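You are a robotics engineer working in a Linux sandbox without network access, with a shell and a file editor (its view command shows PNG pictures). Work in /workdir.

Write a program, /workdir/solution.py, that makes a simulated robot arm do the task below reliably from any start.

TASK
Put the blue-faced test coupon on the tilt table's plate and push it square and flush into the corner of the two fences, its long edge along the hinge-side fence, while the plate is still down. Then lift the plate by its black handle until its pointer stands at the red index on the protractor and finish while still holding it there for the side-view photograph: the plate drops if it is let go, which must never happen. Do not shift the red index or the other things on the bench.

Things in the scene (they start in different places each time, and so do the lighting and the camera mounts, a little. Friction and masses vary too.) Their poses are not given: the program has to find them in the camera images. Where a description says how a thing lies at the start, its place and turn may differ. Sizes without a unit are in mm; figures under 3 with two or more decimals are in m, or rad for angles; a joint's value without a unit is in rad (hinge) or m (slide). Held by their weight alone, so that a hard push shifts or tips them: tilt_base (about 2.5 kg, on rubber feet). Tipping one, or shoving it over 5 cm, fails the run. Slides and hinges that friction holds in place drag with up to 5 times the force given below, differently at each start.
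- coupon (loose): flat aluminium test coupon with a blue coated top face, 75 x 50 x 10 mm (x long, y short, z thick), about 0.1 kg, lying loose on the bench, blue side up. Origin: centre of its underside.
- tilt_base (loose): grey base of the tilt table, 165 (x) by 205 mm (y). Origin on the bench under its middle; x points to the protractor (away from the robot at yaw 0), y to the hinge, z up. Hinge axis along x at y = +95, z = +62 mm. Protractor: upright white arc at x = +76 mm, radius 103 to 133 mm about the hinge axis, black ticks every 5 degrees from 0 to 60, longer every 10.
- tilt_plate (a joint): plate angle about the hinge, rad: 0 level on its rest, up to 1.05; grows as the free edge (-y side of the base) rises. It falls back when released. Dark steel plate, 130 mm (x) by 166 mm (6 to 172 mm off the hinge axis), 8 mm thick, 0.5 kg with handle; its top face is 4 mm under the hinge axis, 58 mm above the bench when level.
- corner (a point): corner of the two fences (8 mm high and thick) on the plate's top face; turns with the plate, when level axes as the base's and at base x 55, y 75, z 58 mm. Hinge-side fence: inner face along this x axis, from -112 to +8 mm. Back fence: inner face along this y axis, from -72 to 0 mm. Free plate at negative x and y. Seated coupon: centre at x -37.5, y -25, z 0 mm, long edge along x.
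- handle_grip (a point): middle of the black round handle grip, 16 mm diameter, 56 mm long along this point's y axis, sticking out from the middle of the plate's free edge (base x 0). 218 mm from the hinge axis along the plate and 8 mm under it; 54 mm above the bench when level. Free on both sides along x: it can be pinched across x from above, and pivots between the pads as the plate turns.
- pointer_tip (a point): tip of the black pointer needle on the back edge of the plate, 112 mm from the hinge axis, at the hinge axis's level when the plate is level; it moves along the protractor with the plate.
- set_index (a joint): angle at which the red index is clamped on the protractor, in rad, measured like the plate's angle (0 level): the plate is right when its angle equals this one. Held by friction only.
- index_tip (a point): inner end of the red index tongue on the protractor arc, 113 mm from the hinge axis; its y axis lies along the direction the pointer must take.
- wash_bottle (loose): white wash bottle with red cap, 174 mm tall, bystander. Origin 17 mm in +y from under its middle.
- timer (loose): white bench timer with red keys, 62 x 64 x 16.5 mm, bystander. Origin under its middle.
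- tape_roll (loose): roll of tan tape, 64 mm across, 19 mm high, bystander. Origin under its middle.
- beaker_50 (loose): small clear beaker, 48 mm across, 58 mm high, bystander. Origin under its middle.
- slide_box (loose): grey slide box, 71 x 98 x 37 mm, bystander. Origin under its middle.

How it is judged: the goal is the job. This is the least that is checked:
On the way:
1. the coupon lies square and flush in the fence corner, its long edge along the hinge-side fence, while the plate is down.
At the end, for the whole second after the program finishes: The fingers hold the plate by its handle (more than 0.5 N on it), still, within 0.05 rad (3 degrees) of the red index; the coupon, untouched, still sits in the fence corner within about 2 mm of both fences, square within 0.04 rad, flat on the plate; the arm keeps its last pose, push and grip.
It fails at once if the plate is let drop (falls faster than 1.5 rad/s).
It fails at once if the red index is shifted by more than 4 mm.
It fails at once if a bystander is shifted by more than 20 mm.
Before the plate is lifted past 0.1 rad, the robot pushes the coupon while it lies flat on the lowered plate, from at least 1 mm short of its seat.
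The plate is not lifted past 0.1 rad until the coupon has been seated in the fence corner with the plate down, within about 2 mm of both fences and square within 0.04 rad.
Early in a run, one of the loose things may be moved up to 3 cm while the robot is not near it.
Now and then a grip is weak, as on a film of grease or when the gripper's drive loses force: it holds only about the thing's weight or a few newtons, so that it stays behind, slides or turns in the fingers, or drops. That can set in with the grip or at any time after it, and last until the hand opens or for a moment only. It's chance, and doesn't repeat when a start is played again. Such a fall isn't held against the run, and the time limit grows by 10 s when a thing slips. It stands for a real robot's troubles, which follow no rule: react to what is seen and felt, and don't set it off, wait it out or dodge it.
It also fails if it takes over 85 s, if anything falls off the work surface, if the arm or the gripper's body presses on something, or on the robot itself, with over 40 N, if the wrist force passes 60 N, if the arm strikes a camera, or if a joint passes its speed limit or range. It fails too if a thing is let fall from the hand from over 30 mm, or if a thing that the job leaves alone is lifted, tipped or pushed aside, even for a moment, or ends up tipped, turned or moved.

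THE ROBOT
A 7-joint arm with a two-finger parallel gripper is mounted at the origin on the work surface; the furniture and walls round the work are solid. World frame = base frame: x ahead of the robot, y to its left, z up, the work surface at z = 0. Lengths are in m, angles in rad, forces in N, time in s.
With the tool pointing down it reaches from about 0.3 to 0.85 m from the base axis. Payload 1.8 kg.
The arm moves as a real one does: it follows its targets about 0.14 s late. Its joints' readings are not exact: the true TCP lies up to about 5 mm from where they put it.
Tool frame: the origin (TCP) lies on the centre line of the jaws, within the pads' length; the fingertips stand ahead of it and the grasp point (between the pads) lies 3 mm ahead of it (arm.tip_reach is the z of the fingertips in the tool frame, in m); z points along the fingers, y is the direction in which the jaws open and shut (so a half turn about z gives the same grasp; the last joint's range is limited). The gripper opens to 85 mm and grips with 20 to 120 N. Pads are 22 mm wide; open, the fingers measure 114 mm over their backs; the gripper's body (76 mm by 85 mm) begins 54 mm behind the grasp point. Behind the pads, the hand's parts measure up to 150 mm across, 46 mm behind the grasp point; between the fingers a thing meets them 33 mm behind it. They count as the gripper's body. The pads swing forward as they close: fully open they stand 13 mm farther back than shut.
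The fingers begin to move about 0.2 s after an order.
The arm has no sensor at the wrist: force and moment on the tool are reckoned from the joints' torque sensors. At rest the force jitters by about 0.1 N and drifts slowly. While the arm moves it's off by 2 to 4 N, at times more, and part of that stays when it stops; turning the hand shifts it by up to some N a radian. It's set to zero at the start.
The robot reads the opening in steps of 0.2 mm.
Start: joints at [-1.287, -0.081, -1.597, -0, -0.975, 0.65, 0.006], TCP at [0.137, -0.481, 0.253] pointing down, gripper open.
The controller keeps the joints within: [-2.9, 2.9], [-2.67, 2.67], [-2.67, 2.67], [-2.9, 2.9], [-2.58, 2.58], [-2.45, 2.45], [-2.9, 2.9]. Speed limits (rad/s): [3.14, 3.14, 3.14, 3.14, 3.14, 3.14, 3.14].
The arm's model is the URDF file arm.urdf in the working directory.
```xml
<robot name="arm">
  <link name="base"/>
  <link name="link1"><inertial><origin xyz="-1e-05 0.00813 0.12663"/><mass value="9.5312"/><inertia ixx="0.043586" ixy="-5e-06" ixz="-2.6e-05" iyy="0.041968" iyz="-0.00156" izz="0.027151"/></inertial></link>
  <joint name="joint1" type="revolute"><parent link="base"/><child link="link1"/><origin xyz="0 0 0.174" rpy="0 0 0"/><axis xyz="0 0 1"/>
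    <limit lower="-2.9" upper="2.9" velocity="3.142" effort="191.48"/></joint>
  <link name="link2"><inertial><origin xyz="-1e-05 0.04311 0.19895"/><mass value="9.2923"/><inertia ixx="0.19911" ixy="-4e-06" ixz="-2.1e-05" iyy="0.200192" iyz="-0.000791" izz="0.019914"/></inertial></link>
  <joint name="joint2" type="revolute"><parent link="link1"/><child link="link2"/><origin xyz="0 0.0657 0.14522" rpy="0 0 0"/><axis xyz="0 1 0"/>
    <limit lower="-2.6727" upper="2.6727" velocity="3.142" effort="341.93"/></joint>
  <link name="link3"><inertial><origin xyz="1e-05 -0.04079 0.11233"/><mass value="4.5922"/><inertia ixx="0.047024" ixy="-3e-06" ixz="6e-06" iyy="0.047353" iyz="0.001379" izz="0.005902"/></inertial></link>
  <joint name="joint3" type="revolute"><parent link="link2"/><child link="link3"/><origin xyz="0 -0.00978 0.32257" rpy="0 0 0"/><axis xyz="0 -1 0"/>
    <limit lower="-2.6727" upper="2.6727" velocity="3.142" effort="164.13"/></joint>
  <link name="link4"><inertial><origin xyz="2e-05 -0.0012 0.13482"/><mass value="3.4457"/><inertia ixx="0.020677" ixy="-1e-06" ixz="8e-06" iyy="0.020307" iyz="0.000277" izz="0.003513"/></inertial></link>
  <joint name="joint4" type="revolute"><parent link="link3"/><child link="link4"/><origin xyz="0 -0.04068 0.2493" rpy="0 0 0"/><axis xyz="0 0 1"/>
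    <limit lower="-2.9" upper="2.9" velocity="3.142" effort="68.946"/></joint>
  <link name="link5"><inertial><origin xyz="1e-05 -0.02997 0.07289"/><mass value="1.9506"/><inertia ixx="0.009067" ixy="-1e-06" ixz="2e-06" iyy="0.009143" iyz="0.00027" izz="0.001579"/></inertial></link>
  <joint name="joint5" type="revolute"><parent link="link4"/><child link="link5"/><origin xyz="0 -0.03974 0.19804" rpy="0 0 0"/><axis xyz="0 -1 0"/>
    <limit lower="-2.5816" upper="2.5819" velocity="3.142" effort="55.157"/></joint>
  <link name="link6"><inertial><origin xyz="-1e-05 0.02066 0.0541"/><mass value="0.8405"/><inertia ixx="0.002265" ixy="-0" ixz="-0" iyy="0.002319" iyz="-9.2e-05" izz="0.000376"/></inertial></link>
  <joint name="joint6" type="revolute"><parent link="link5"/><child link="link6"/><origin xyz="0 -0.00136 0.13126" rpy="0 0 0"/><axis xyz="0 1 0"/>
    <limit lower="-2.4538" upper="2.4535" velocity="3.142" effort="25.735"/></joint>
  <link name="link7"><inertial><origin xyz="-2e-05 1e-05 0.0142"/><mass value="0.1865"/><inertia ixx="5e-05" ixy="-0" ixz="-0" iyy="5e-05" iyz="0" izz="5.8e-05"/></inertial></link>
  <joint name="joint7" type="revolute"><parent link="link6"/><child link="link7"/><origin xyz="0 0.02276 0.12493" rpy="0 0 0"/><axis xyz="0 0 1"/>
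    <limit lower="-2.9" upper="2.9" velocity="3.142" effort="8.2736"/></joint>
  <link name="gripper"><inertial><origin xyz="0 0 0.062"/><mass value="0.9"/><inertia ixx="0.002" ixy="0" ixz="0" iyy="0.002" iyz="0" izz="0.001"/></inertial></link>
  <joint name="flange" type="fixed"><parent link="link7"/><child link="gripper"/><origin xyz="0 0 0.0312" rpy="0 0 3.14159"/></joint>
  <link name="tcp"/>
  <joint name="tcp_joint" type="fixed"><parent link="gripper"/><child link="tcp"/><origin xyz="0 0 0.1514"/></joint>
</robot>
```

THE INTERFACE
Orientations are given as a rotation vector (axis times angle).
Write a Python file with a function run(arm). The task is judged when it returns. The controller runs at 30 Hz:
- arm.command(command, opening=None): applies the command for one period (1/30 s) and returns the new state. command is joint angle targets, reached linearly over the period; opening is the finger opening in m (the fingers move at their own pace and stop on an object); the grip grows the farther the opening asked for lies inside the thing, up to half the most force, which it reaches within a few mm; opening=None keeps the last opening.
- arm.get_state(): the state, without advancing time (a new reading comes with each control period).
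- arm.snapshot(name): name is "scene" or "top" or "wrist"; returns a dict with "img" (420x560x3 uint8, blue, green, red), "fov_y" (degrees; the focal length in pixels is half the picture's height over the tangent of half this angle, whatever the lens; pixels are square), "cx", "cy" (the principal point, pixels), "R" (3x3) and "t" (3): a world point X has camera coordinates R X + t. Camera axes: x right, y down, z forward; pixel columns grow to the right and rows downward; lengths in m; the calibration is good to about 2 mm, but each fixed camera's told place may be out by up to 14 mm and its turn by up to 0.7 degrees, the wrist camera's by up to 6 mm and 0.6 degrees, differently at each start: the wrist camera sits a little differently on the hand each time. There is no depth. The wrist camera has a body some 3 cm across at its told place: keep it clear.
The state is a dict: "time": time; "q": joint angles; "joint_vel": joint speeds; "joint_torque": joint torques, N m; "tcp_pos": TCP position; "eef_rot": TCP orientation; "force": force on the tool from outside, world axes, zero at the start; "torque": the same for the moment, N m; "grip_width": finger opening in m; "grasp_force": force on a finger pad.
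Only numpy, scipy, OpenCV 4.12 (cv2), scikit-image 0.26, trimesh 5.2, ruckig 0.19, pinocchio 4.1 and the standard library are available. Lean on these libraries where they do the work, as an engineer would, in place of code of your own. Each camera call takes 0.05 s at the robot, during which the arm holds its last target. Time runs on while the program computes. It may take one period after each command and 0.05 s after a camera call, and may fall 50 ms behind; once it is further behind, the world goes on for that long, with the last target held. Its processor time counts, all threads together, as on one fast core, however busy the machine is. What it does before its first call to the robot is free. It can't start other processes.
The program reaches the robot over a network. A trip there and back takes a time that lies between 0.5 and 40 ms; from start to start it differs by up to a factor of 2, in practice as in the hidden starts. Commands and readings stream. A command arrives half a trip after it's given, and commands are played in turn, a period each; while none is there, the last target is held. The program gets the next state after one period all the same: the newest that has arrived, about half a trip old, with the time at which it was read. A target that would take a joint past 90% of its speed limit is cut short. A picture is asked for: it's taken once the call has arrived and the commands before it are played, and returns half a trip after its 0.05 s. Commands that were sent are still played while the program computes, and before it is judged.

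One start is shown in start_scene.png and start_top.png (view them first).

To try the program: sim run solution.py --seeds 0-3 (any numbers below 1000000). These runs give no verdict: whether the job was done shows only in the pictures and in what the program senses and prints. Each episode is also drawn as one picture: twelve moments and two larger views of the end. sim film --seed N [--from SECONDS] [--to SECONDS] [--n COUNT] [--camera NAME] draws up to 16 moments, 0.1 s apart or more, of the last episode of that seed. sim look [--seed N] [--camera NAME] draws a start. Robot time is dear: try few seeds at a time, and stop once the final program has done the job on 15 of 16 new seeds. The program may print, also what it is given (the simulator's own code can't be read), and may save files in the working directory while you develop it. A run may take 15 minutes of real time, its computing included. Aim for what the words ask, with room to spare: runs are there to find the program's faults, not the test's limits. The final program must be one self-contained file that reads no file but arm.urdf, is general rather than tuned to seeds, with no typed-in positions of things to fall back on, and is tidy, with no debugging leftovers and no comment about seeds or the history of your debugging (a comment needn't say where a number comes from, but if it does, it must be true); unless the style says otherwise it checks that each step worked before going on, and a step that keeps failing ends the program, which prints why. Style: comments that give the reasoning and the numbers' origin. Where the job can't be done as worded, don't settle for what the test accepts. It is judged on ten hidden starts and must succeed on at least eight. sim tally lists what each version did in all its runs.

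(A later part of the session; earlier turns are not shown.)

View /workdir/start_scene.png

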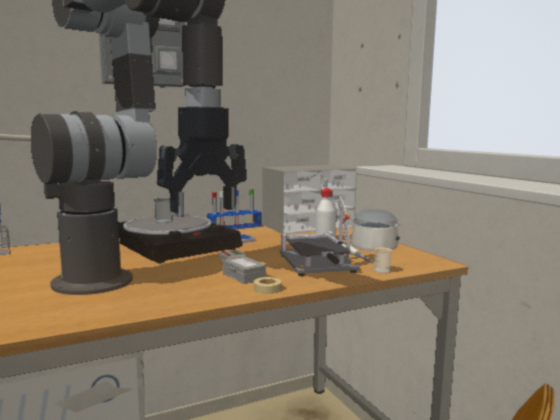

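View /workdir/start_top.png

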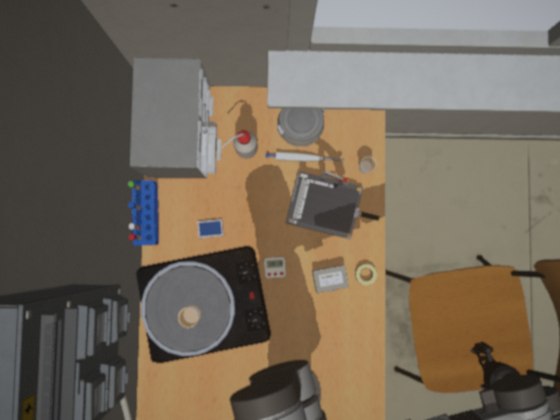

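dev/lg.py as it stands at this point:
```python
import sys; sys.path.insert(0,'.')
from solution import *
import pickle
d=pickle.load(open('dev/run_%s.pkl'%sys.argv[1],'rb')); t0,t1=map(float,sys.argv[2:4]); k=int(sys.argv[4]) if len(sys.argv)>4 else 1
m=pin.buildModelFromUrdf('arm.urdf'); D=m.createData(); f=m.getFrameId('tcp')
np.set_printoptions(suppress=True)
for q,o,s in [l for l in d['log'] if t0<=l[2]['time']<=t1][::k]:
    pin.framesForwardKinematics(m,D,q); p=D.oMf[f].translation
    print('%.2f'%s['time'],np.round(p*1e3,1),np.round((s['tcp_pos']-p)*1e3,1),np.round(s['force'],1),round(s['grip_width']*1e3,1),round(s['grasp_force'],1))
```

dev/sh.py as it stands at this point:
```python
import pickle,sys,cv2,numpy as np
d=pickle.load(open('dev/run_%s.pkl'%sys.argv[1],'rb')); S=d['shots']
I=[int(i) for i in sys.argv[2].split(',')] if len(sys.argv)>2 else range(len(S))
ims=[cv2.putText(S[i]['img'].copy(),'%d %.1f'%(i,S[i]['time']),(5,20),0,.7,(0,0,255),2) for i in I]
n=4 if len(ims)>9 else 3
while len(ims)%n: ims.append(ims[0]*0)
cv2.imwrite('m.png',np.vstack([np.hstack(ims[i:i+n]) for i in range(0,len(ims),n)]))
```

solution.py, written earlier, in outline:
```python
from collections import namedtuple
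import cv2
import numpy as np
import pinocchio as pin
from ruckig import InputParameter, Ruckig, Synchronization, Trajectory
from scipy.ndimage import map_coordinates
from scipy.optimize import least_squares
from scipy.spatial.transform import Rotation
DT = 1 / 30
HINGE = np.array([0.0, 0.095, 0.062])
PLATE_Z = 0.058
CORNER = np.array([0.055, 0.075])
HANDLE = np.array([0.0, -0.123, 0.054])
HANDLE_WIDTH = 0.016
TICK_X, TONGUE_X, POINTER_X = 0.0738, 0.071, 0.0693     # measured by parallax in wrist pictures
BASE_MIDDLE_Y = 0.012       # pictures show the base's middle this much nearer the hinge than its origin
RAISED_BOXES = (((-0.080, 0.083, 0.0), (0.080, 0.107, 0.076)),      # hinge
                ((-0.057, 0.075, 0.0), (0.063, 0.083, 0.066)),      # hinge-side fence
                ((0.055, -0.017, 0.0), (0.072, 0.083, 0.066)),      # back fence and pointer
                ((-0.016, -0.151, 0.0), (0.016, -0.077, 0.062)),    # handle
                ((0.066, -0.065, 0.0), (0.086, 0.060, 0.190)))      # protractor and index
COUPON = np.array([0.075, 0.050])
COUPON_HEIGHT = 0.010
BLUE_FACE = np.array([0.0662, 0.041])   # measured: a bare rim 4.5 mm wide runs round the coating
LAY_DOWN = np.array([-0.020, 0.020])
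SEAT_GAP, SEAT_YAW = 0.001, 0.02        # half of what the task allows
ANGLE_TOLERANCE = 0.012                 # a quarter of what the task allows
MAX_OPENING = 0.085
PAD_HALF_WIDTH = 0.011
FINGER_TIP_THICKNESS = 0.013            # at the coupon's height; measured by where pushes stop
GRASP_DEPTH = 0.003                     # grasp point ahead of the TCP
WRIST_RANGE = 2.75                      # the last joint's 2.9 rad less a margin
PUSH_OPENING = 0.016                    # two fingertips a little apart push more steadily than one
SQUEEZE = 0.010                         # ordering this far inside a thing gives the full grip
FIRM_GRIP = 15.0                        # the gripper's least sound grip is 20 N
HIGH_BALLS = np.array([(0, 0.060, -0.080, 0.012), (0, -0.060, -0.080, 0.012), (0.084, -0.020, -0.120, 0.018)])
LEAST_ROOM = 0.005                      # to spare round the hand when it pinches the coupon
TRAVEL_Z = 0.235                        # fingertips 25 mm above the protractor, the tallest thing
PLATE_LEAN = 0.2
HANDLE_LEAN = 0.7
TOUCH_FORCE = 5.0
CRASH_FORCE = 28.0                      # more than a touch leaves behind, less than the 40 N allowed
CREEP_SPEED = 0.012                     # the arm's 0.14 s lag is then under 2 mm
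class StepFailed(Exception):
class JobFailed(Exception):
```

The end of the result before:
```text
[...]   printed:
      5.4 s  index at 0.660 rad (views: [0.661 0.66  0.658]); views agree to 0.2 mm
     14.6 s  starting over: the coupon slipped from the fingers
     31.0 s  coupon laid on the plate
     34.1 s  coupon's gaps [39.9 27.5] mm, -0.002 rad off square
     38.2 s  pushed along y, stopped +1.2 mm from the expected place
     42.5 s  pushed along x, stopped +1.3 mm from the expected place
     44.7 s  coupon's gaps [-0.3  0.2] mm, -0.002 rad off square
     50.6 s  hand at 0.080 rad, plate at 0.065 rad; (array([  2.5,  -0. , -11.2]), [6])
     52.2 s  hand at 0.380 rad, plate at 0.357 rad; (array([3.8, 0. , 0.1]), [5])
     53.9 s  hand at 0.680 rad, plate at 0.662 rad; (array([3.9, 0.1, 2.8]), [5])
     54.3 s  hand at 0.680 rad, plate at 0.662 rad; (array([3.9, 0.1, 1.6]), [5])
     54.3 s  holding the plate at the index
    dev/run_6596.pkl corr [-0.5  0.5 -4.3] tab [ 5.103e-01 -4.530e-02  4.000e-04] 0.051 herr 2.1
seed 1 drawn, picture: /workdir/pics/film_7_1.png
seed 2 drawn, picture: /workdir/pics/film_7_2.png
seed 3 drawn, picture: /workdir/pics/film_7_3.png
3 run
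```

```bash
cd /workdir; python dev/lg.py 5933 23 26 2; python dev/lg.py 6596 11.5 15.5 2;  python dev/sh.py 5933 4,5,6,7,8,9; cp m.png m1.png; python dev/sh.py 4919 6,7,8,9,10,11,12,13,14
```

View /workdir/m1.png

View /workdir/m.png

```text
23.02 [ 470.3 -115.6   87.9] [-0.5 -3.1 -1.3] [0.4 9.4 1.9] 16.0 0.0
23.09 [ 470.1 -114.5   87.9] [-0.8 -3.1 -2. ] [ 0.4 10.3  2.1] 16.0 0.0
23.16 [ 469.8 -113.3   87.9] [-0.5 -3.3 -1.7] [0.7 8.7 1.7] 16.0 0.0
23.23 [ 469.4 -111.6   87.9] [ 0.2 -3.6 -1.1] [2.3 8.6 1.2] 16.0 0.0
23.29 [ 468.9 -109.5   87.9] [ 0.8 -4.  -0.6] [1.6 8.3 1.8] 16.0 0.0
23.36 [ 468.4 -107.1   87.9] [ 1.3 -4.2 -0.3] [0.9 7.8 1.3] 16.0 0.0
23.43 [ 467.9 -104.8   87.9] [ 1.5 -4.4 -0.1] [1.8 8.2 0.9] 16.0 0.0
23.49 [ 467.3 -102.5   87.9] [ 1.6 -4.6  0.1] [0.9 8.5 1.4] 16.0 0.0
23.56 [ 466.8 -100.1   87.9] [ 1.7 -4.8  0.2] [1.2 8.7 0.6] 16.0 0.0
23.62 [466.2 -97.8  87.9] [ 1.8 -4.8  0.3] [1.2 8.1 0.7] 16.0 0.1
23.69 [465.7 -95.4  87.9] [ 1.9 -4.9  0.3] [ 2.3  7.8 -0. ] 16.0 0.1
23.76 [465.2 -93.1  87.9] [ 2.  -5.   0.4] [1.7 7.5 0.3] 16.0 0.1
23.82 [464.7 -91.2  87.9] [ 2.  -4.7  0.4] [2.6 6.8 0.8] 16.0 0.1
23.89 [464.4 -89.7  87.9] [ 1.9 -3.9  0.5] [1.6 7.5 0.3] 16.0 0.1
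23.96 [464.1 -88.7  87.9] [ 1.6 -3.1  0.5] [1.7 8.  0.2] 16.0 0.1
24.02 [463.9 -87.8  87.9] [ 1.3 -2.4  0.5] [1.  8.4 0.5] 16.0 0.1
24.09 [463.8 -87.1  87.9] [ 1.1 -2.   0.4] [ 0.5  7.2 -0.2] 16.0 0.1
24.16 [463.6 -86.3  87.9] [ 0.9 -1.8  0.3] [0.3 7.8 1.2] 16.0 0.1
24.23 [463.4 -85.5  87.9] [ 0.7 -1.8  0.2] [0.5 8.  1. ] 16.0 0.1
24.29 [463.2 -84.7  87.9] [ 0.6 -1.8  0.1] [0.4 8.1 1.4] 16.0 0.1
24.36 [463.  -83.9  87.9] [ 0.6 -1.8  0.1] [-0.   8.   1.1] 16.0 0.1
24.43 [462.9 -83.2  87.9] [ 0.5 -1.8  0.1] [0.2 8.2 1. ] 16.0 0.1
24.49 [462.7 -82.4  87.9] [ 0.5 -1.7  0.1] [0.5 8.4 0.7] 16.0 0.1
24.56 [462.5 -81.6  87.9] [ 0.5 -1.7  0.1] [0.9 8.2 1. ] 16.0 0.1
24.62 [462.3 -80.8  87.9] [ 0.5 -1.7  0. ] [1.3 8.2 0.8] 16.0 0.1
24.69 [462.1 -80.   87.9] [ 0.4 -1.7  0. ] [1.1 8.7 1.2] 16.0 0.1
24.76 [462.  -79.3  87.9] [ 0.4 -1.7  0. ] [1.  8.6 1.5] 16.0 0.1
24.82 [461.8 -78.5  87.9] [ 0.4 -1.7  0. ] [0.8 8.3 1.2] 16.0 0.1
24.89 [461.6 -77.7  87.9] [ 0.4 -1.7  0. ] [1.3 7.5 1.5] 16.0 0.1
24.96 [461.4 -76.9  87.9] [ 0.4 -1.7  0. ] [1.7 8.2 0.8] 16.0 0.1
25.02 [461.2 -76.1  87.9] [ 0.4 -1.7  0. ] [1.7 7.8 1.3] 16.0 0.1
25.09 [461.1 -75.4  87.9] [ 0.5 -1.9  0. ] [2.  6.2 0.5] 16.0 1.0
25.16 [460.9 -74.6  87.9] [ 0.6 -2.6  0.1] [1.9 4.3 0.5] 16.0 2.0
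25.23 [461.5 -77.1  87.9] [0.1 0.1 0.3] [1.5 2.2 1. ] 16.0 3.1
25.29 [461.6 -77.6  87.9] [0.  0.6 0.5] [1.8 2.2 1.2] 16.0 3.2
25.36 [462.1 -79.8  87.9] [-0.4  2.8  0.3] [2.2 2.2 0.4] 16.0 3.5
25.43 [462.5 -81.8  87.9] [-0.9  4.6  0.4] [2.2 5.8 0.9] 16.0 1.5
25.49 [462.6 -82.   87.9] [-2.1  4.2 -0.6] [1.3 9.2 1.1] 16.0 0.0
25.56 [462.6 -82.   88.4] [-2.   3.  -1.5] [0.6 9.4 3.5] 16.0 1.6
25.62 [462.6 -82.   91.6] [-1.5  1.9 -4.6] [1.5 8.9 2.8] 16.0 1.3
25.69 [462.6 -82.   97.6] [ -1.9   1.4 -10.1] [2.5 9.3 0.2] 16.0 0.0
25.76 [462.6 -82.  103.8] [ -2.8   1.3 -14.6] [2.3 8.7 0.1] 16.0 0.0
25.82 [462.6 -82.  107.3] [ -3.2   1.2 -14.1] [0.1 9.7 0. ] 16.0 0.0
25.89 [462.6 -82.  107.9] [-1.4  0.7 -7.9] [-0.9  8.7  0.3] 16.0 0.0
25.96 [462.5 -82.  107.9] [ 0.8  0.1 -2.4] [3.3 7.7 1.6] 16.0 0.0
11.51 [512.8 245.7  30. ] [-2. -1.  6.] [ 0.3 -1.4 -3.1] 62.0 0.0
11.57 [512.8 245.7  30. ] [-2.3 -1.3  0.9] [-0.8 -1.  -2.6] 62.0 0.0
11.64 [512.8 245.7  30. ] [-1.1 -0.7  0. ] [-0.3 -1.  -1.7] 62.0 0.0
11.71 [512.8 245.7  30. ] [0.4 0.2 0.8] [-0.5 -1.2 -1.6] 62.0 0.0
11.78 [512.8 245.7  30. ] [0.5 0.3 0.5] [-0.6 -1.6 -2. ] 62.0 0.0
11.84 [512.8 245.7  29.6] [ 0.1 -0.1  0.6] [-1.  -1.9 -2.9] 62.0 0.0
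11.91 [512.8 245.7  28.8] [0.6 0.3 1.8] [-0.  -1.2 -3. ] 62.0 0.0
11.97 [512.8 245.7  28. ] [1.  0.6 2.6] [ 0.3 -1.1 -2.4] 62.0 0.0
12.04 [512.8 245.7  27.2] [0.9 0.5 2.7] [-0.4 -1.  -2.2] 62.0 0.0
12.11 [512.8 245.7  26.4] [0.5 0.4 2.4] [ 0.6 -1.1 -2.4] 62.0 0.0
12.18 [512.8 245.7  25.6] [0.2 0.2 2. ] [ 1.  -1.  -2.3] 62.0 0.0
12.24 [512.8 245.7  24.8] [-0.   0.2  1.8] [ 0.4 -1.4 -2.6] 62.0 0.0
12.31 [512.8 245.7  24. ] [-0.   0.2  1.8] [ 0.7 -1.4 -2.4] 62.0 0.0
12.38 [512.8 245.7  23.2] [-0.   0.2  1.7] [ 0.2 -1.7 -1.7] 62.0 0.0
12.44 [512.8 245.7  22.4] [0.  0.1 1.7] [ 0.  -1.5 -1.6] 62.0 0.0
12.51 [512.8 245.7  21.6] [0.  0.1 1.7] [-0.5 -1.1 -2.3] 62.0 0.0
12.57 [512.8 245.7  20.8] [0.1 0.  1.7] [ 0.6 -0.2 -2.3] 62.0 0.0
12.64 [512.8 245.7  20. ] [ 0.1 -0.1  1.7] [ 0.6 -1.2 -2.8] 62.0 0.0
12.71 [512.8 245.7  19.2] [ 0.  -0.   1.7] [-0.2 -1.7 -2.6] 62.0 0.0
12.78 [512.8 245.7  18.4] [ 0.  -0.   1.7] [-0.5 -1.3 -2. ] 62.0 0.0
12.84 [512.8 245.7  17.6] [-0.   0.   1.7] [-0.7 -0.4  0.3] 62.0 1.0
12.91 [512.8 245.7  16.8] [0.1 0.  2.4] [-1.7 -0.5  1.8] 62.0 1.8
12.97 [512.8 245.7  19.1] [ 0.1  0.  -0. ] [-2.4 -0.3  6.1] 62.0 4.2
13.04 [512.8 245.7  19.5] [ 0.1  0.  -0.5] [-2.6 -0.2  7.2] 62.0 4.7
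13.11 [512.8 245.7  22.4] [ 0.1  0.  -3.4] [-2.7 -0.1  7.4] 62.0 4.8
13.18 [512.8 245.7  26.5] [ 0.1  0.  -7.5] [-2.4 -0.   7.2] 62.0 4.7
13.24 [512.8 245.7  29.1] [ -0.  -0. -10.] [0.3 1.  1.4] 62.0 1.9
13.31 [512.8 245.7  29.5] [-2.8 -2.3 -9.6] [-0.8 -0.2 -2. ] 62.0 0.0
13.38 [512.8 245.7  29.5] [-4.3 -3.5 -8.1] [ 1.1 -0.8 -4. ] 62.0 0.0
13.44 [512.8 245.7  29.4] [-2.8 -2.5 -5.1] [-0.3 -0.6 -1.9] 62.0 0.0
13.51 [512.8 245.7  28.1] [-1.1 -1.6 -1.5] [ 0.9 -0.4 -1.1] 62.0 0.0
13.57 [512.8 245.7  26.1] [-0.5 -1.2  1.4] [ 0.8 -0.1 -2.1] 62.0 0.0
13.64 [512.8 245.7  24.1] [-0.9 -1.4  3.1] [ 1.2  0.  -2.1] 62.0 0.0
13.71 [512.8 245.7  22.6] [-1.  -1.6  4.4] [ 1.  -0.4 -2.3] 62.0 0.0
13.78 [512.8 245.7  22.5] [ 0.3 -0.6  4.9] [-0.7 -1.  -0.5] 62.0 0.0
13.84 [512.8 245.7  22.5] [1.9 0.6 4.6] [ 1.  -0.6 -0.9] 62.0 0.0
13.91 [512.8 245.7  22.5] [1.8 0.5 3.5] [-0.1 -0.8 -1.6] 62.0 0.0
13.97 [512.8 245.7  22.5] [1.6 0.5 2.8] [ 0.2 -0.5 -1.6] 62.0 0.0
14.04 [512.8 245.7  22.5] [1.9 0.6 2.5] [ 0.3 -0.4 -1.3] 55.0 0.0
14.11 [512.8 245.7  22.5] [2.2 0.9 3.2] [-1.5 -1.4 -0.5] 47.7 63.3
14.18 [512.8 245.7  22.5] [3.2 1.5 2.9] [0.3 0.5 6.4] 47.7 64.1
14.24 [512.8 245.7  22.5] [3.1 1.4 2.8] [0.5 0.4 5.3] 47.7 63.9
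14.31 [512.8 245.7  24.1] [3.1 1.4 1.1] [0.7 0.6 4.4] 47.7 64.6
14.38 [512.8 245.7  29.8] [ 2.8  1.3 -4.9] [ 0.7 -0.4 -2.3] 49.3 19.5
14.44 [512.8 245.7  40.3] [  1.8   0.6 -16.1] [ 1.2 -1.  -2.9] 49.9 2.5
14.51 [512.8 245.7  53.3] [ -1.8  -2.  -27.5] [-0.1  0.4 -3.4] 49.9 2.2
14.57 [512.8 245.7  66.6] [ -5.7  -4.7 -34. ] [-3.  -2.  -4.4] 49.3 0.1
14.64 [512.8 245.7  73.3] [ -3.7  -3.8 -27.2] [-1.7 -1.5 -3.5] 40.7 0.0
14.71 [512.8 245.7  73.3] [ -0.5  -2.3 -12.8] [-0.7 -1.2 -0.7] 39.9 0.0
14.78 [512.8 245.7  73.3] [ 1.9 -1.1 -4.2] [ 0.5 -1.6 -0.9] 39.9 0.0
14.84 [512.8 245.7  73.3] [ 0.9 -1.3 -2.3] [ 0.6 -2.1 -1.7] 42.5 0.0
14.91 [512.8 245.7  73.3] [-0.8 -2.2 -3. ] [-0.6 -1.6 -2.2] 51.9 0.0
14.97 [512.8 245.7  73.3] [-1.2 -2.4 -2.9] [-0.7 -1.6 -2.3] 58.3 0.0
15.04 [512.8 245.7  73.3] [-0.7 -1.7 -2.3] [-0.8 -2.3 -2.6] 58.5 0.0
15.11 [512.8 245.7  73.3] [-0.6 -1.2 -1.8] [-0.5 -2.6 -2.5] 58.5 0.0
15.18 [512.8 245.7  73.4] [-0.3 -0.8 -1.3] [ 0.2 -2.2 -2.2] 58.5 0.0
15.24 [512.9 246.   74.9] [-0.2 -0.7 -2.4] [-0.3 -2.2 -1.2] 58.5 0.0
15.31 [513.1 247.1  80.5] [-0.4 -1.7 -7.4] [-0.4 -1.6 -2. ] 58.5 0.0
15.38 [513.3 249.   89.6] [ -1.4  -3.4 -14.8] [ 0.5 -2.2 -2.4] 58.5 0.0
15.44 [513.6 250.9  99.5] [ -2.1  -4.6 -19.7] [ 0.3 -3.7 -4.1] 58.5 0.0
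```

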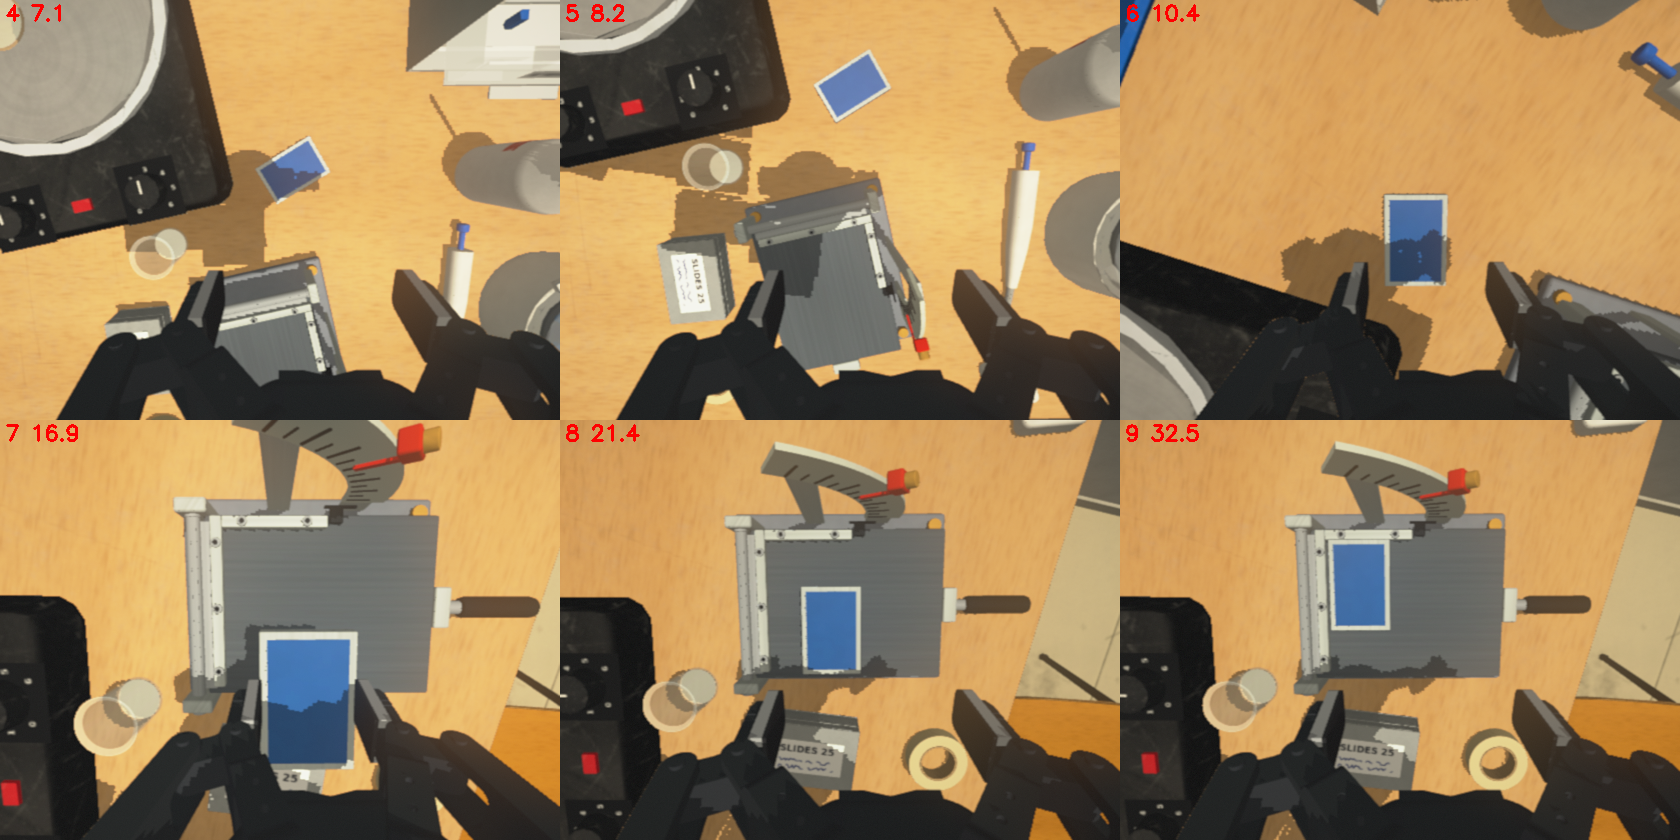

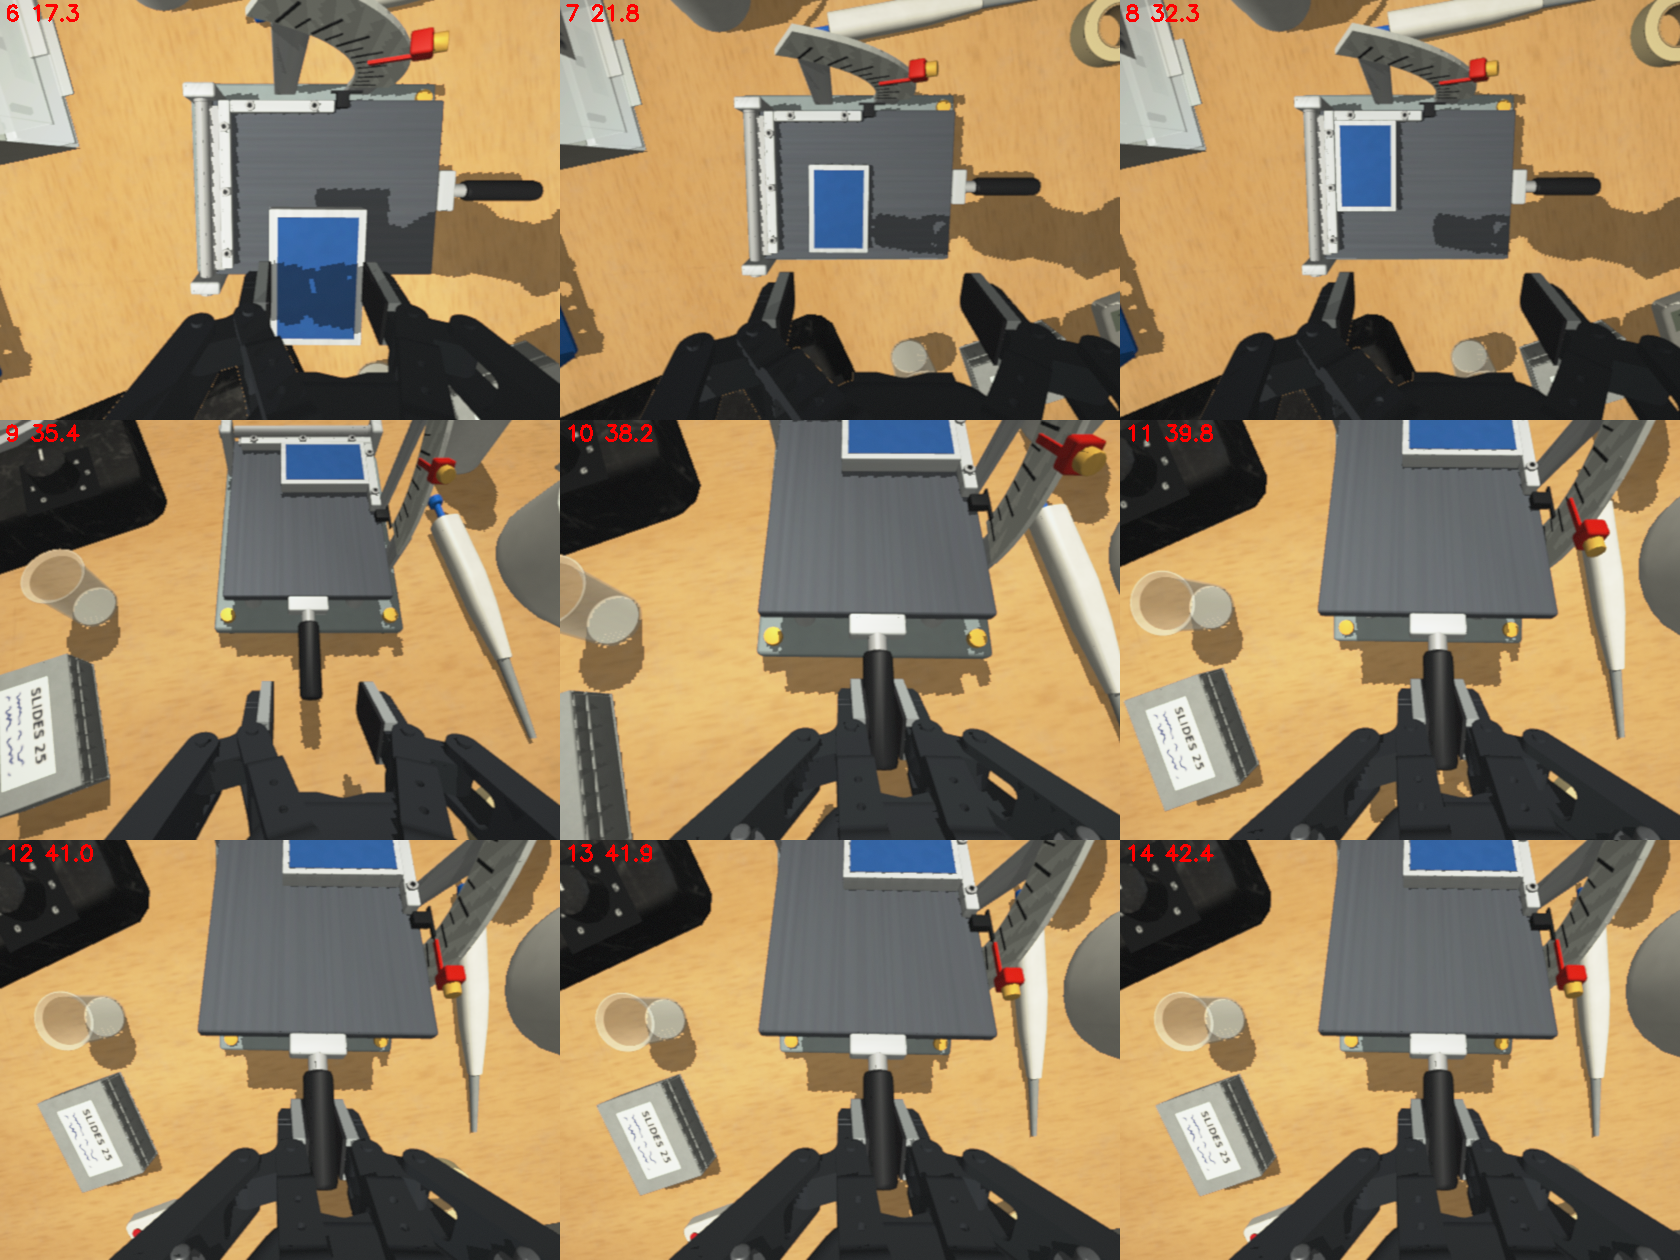

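```bash
cd /workdir; cat > dev/t3.py <<'E'
import sys; sys.path.insert(0,'.')
from solution import *
import pickle,glob
for n in (5933,4919,6596,6825):
    d=pickle.load(open('dev/run_%d.pkl'%n,'rb'))
    V=np.array([l[2]['joint_vel'] for l in d['log']]); t=np.array([l[2]['time'] for l in d['log']]); i=abs(V).argmax(0)
    print(n,[(j+1,round(t[i[j]],1),round(V[i[j],j],2)) for j in range(7)])
    Q=np.array([l[0] for l in d['log']]); print('  cmd',np.round(abs(np.diff(Q,axis=0)).max(0)*30,2),np.round(Q.min(0),2),np.round(Q.max(0),2))
d=pickle.load(open('dev/run_5933.pkl','rb')); h=cv2.cvtColor(d['shots'][4]['img'],cv2.COLOR_BGR2HSV); print(h[160:185:4,285:300:5].reshape(-1,3))
ims=[]
for n,i in ((5933,4),(5933,9),(4919,10),(6825,4)):
    d=pickle.load(open('dev/run_%d.pkl'%n,'rb')); h=cv2.cvtColor(d['shots'][i]['img'],cv2.COLOR_BGR2HSV)
    ims.append(cv2.applyColorMap((cv2.inRange(h,(95,0,0),(135,255,255))>0)*h[...,1],cv2.COLORMAP_JET))
cv2.imwrite('m.png',np.vstack([np.hstack(ims[:2]),np.hstack(ims[2:])]))
E
python dev/t3.py
```

View /workdir/m.png

```text
5933 [(1, np.float64(1.0), np.float64(1.25)), (2, np.float64(4.6), np.float64(1.18)), (3, np.float64(4.7), np.float64(1.01)), (4, np.float64(3.0), np.float64(0.93)), (5, np.float64(19.9), np.float64(-0.79)), (6, np.float64(13.1), np.float64(-0.06)), (7, np.float64(2.9), np.float64(-2.55))]
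  cmd [1.26 1.23 1.07 1.04 0.86 0.   2.7 ] [-1.29 -0.8  -2.42 -0.1  -0.99  0.65 -2.03] [ 0.34 -0.01 -1.59  0.32 -0.18  0.65  1.13]
4919 [(1, np.float64(1.1), np.float64(1.25)), (2, np.float64(34.1), np.float64(2.01)), (3, np.float64(34.1), np.float64(1.83)), (4, np.float64(33.7), np.float64(1.13)), (5, np.float64(34.1), np.float64(-1.5)), (6, np.float64(37.0), np.float64(-0.08)), (7, np.float64(33.9), np.float64(-2.83))]
  cmd [1.39 1.66 1.51 1.46 1.31 0.   3.49] [-1.29 -0.6  -2.24 -0.28 -1.16  0.65 -2.49] [ 0.53  0.6  -0.98  0.65 -0.34  0.65  1.83]
6596 [(1, np.float64(0.9), np.float64(1.26)), (2, np.float64(46.4), np.float64(1.96)), (3, np.float64(46.4), np.float64(2.04)), (4, np.float64(46.0), np.float64(0.94)), (5, np.float64(46.4), np.float64(-1.29)), (6, np.float64(25.0), np.float64(0.3)), (7, np.float64(46.2), np.float64(-2.82))]
  cmd [1.27 1.98 2.16 1.12 1.38 0.   3.16] [-1.29 -0.87 -2.38 -0.2  -1.4   0.65 -2.37] [ 0.59  0.69 -0.93  0.54 -0.37  0.65  2.33]
6825 [(1, np.float64(0.9), np.float64(1.27)), (2, np.float64(47.9), np.float64(1.25)), (3, np.float64(48.0), np.float64(1.28)), (4, np.float64(47.6), np.float64(0.84)), (5, np.float64(47.9), np.float64(-0.94)), (6, np.float64(12.9), np.float64(-0.15)), (7, np.float64(47.7), np.float64(-2.81))]
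  cmd [1.28 1.3  2.57 0.91 3.44 0.   2.93] [-1.29 -0.64 -2.26 -0.22 -1.09  0.65 -2.1 ] [ 0.4   0.41 -1.28  0.46 -0.33  0.65  1.65]
[[109 121 185]
 [110 120 189]
 [110 117 187]
 [109 123 185]
 [110 121 189]
 [110 120 187]
 [113  86 130]
 [114  84 131]
 [109 121 186]
 [115  68 112]
 [117  65 113]
 [110 113 169]
 [115  68 112]
 [117  64 112]
 [110 115 169]
 [115  70 110]
 [117  65 113]
 [117  59 112]
 [116  71 111]
 [115  68 113]
 [117  61 112]]
```

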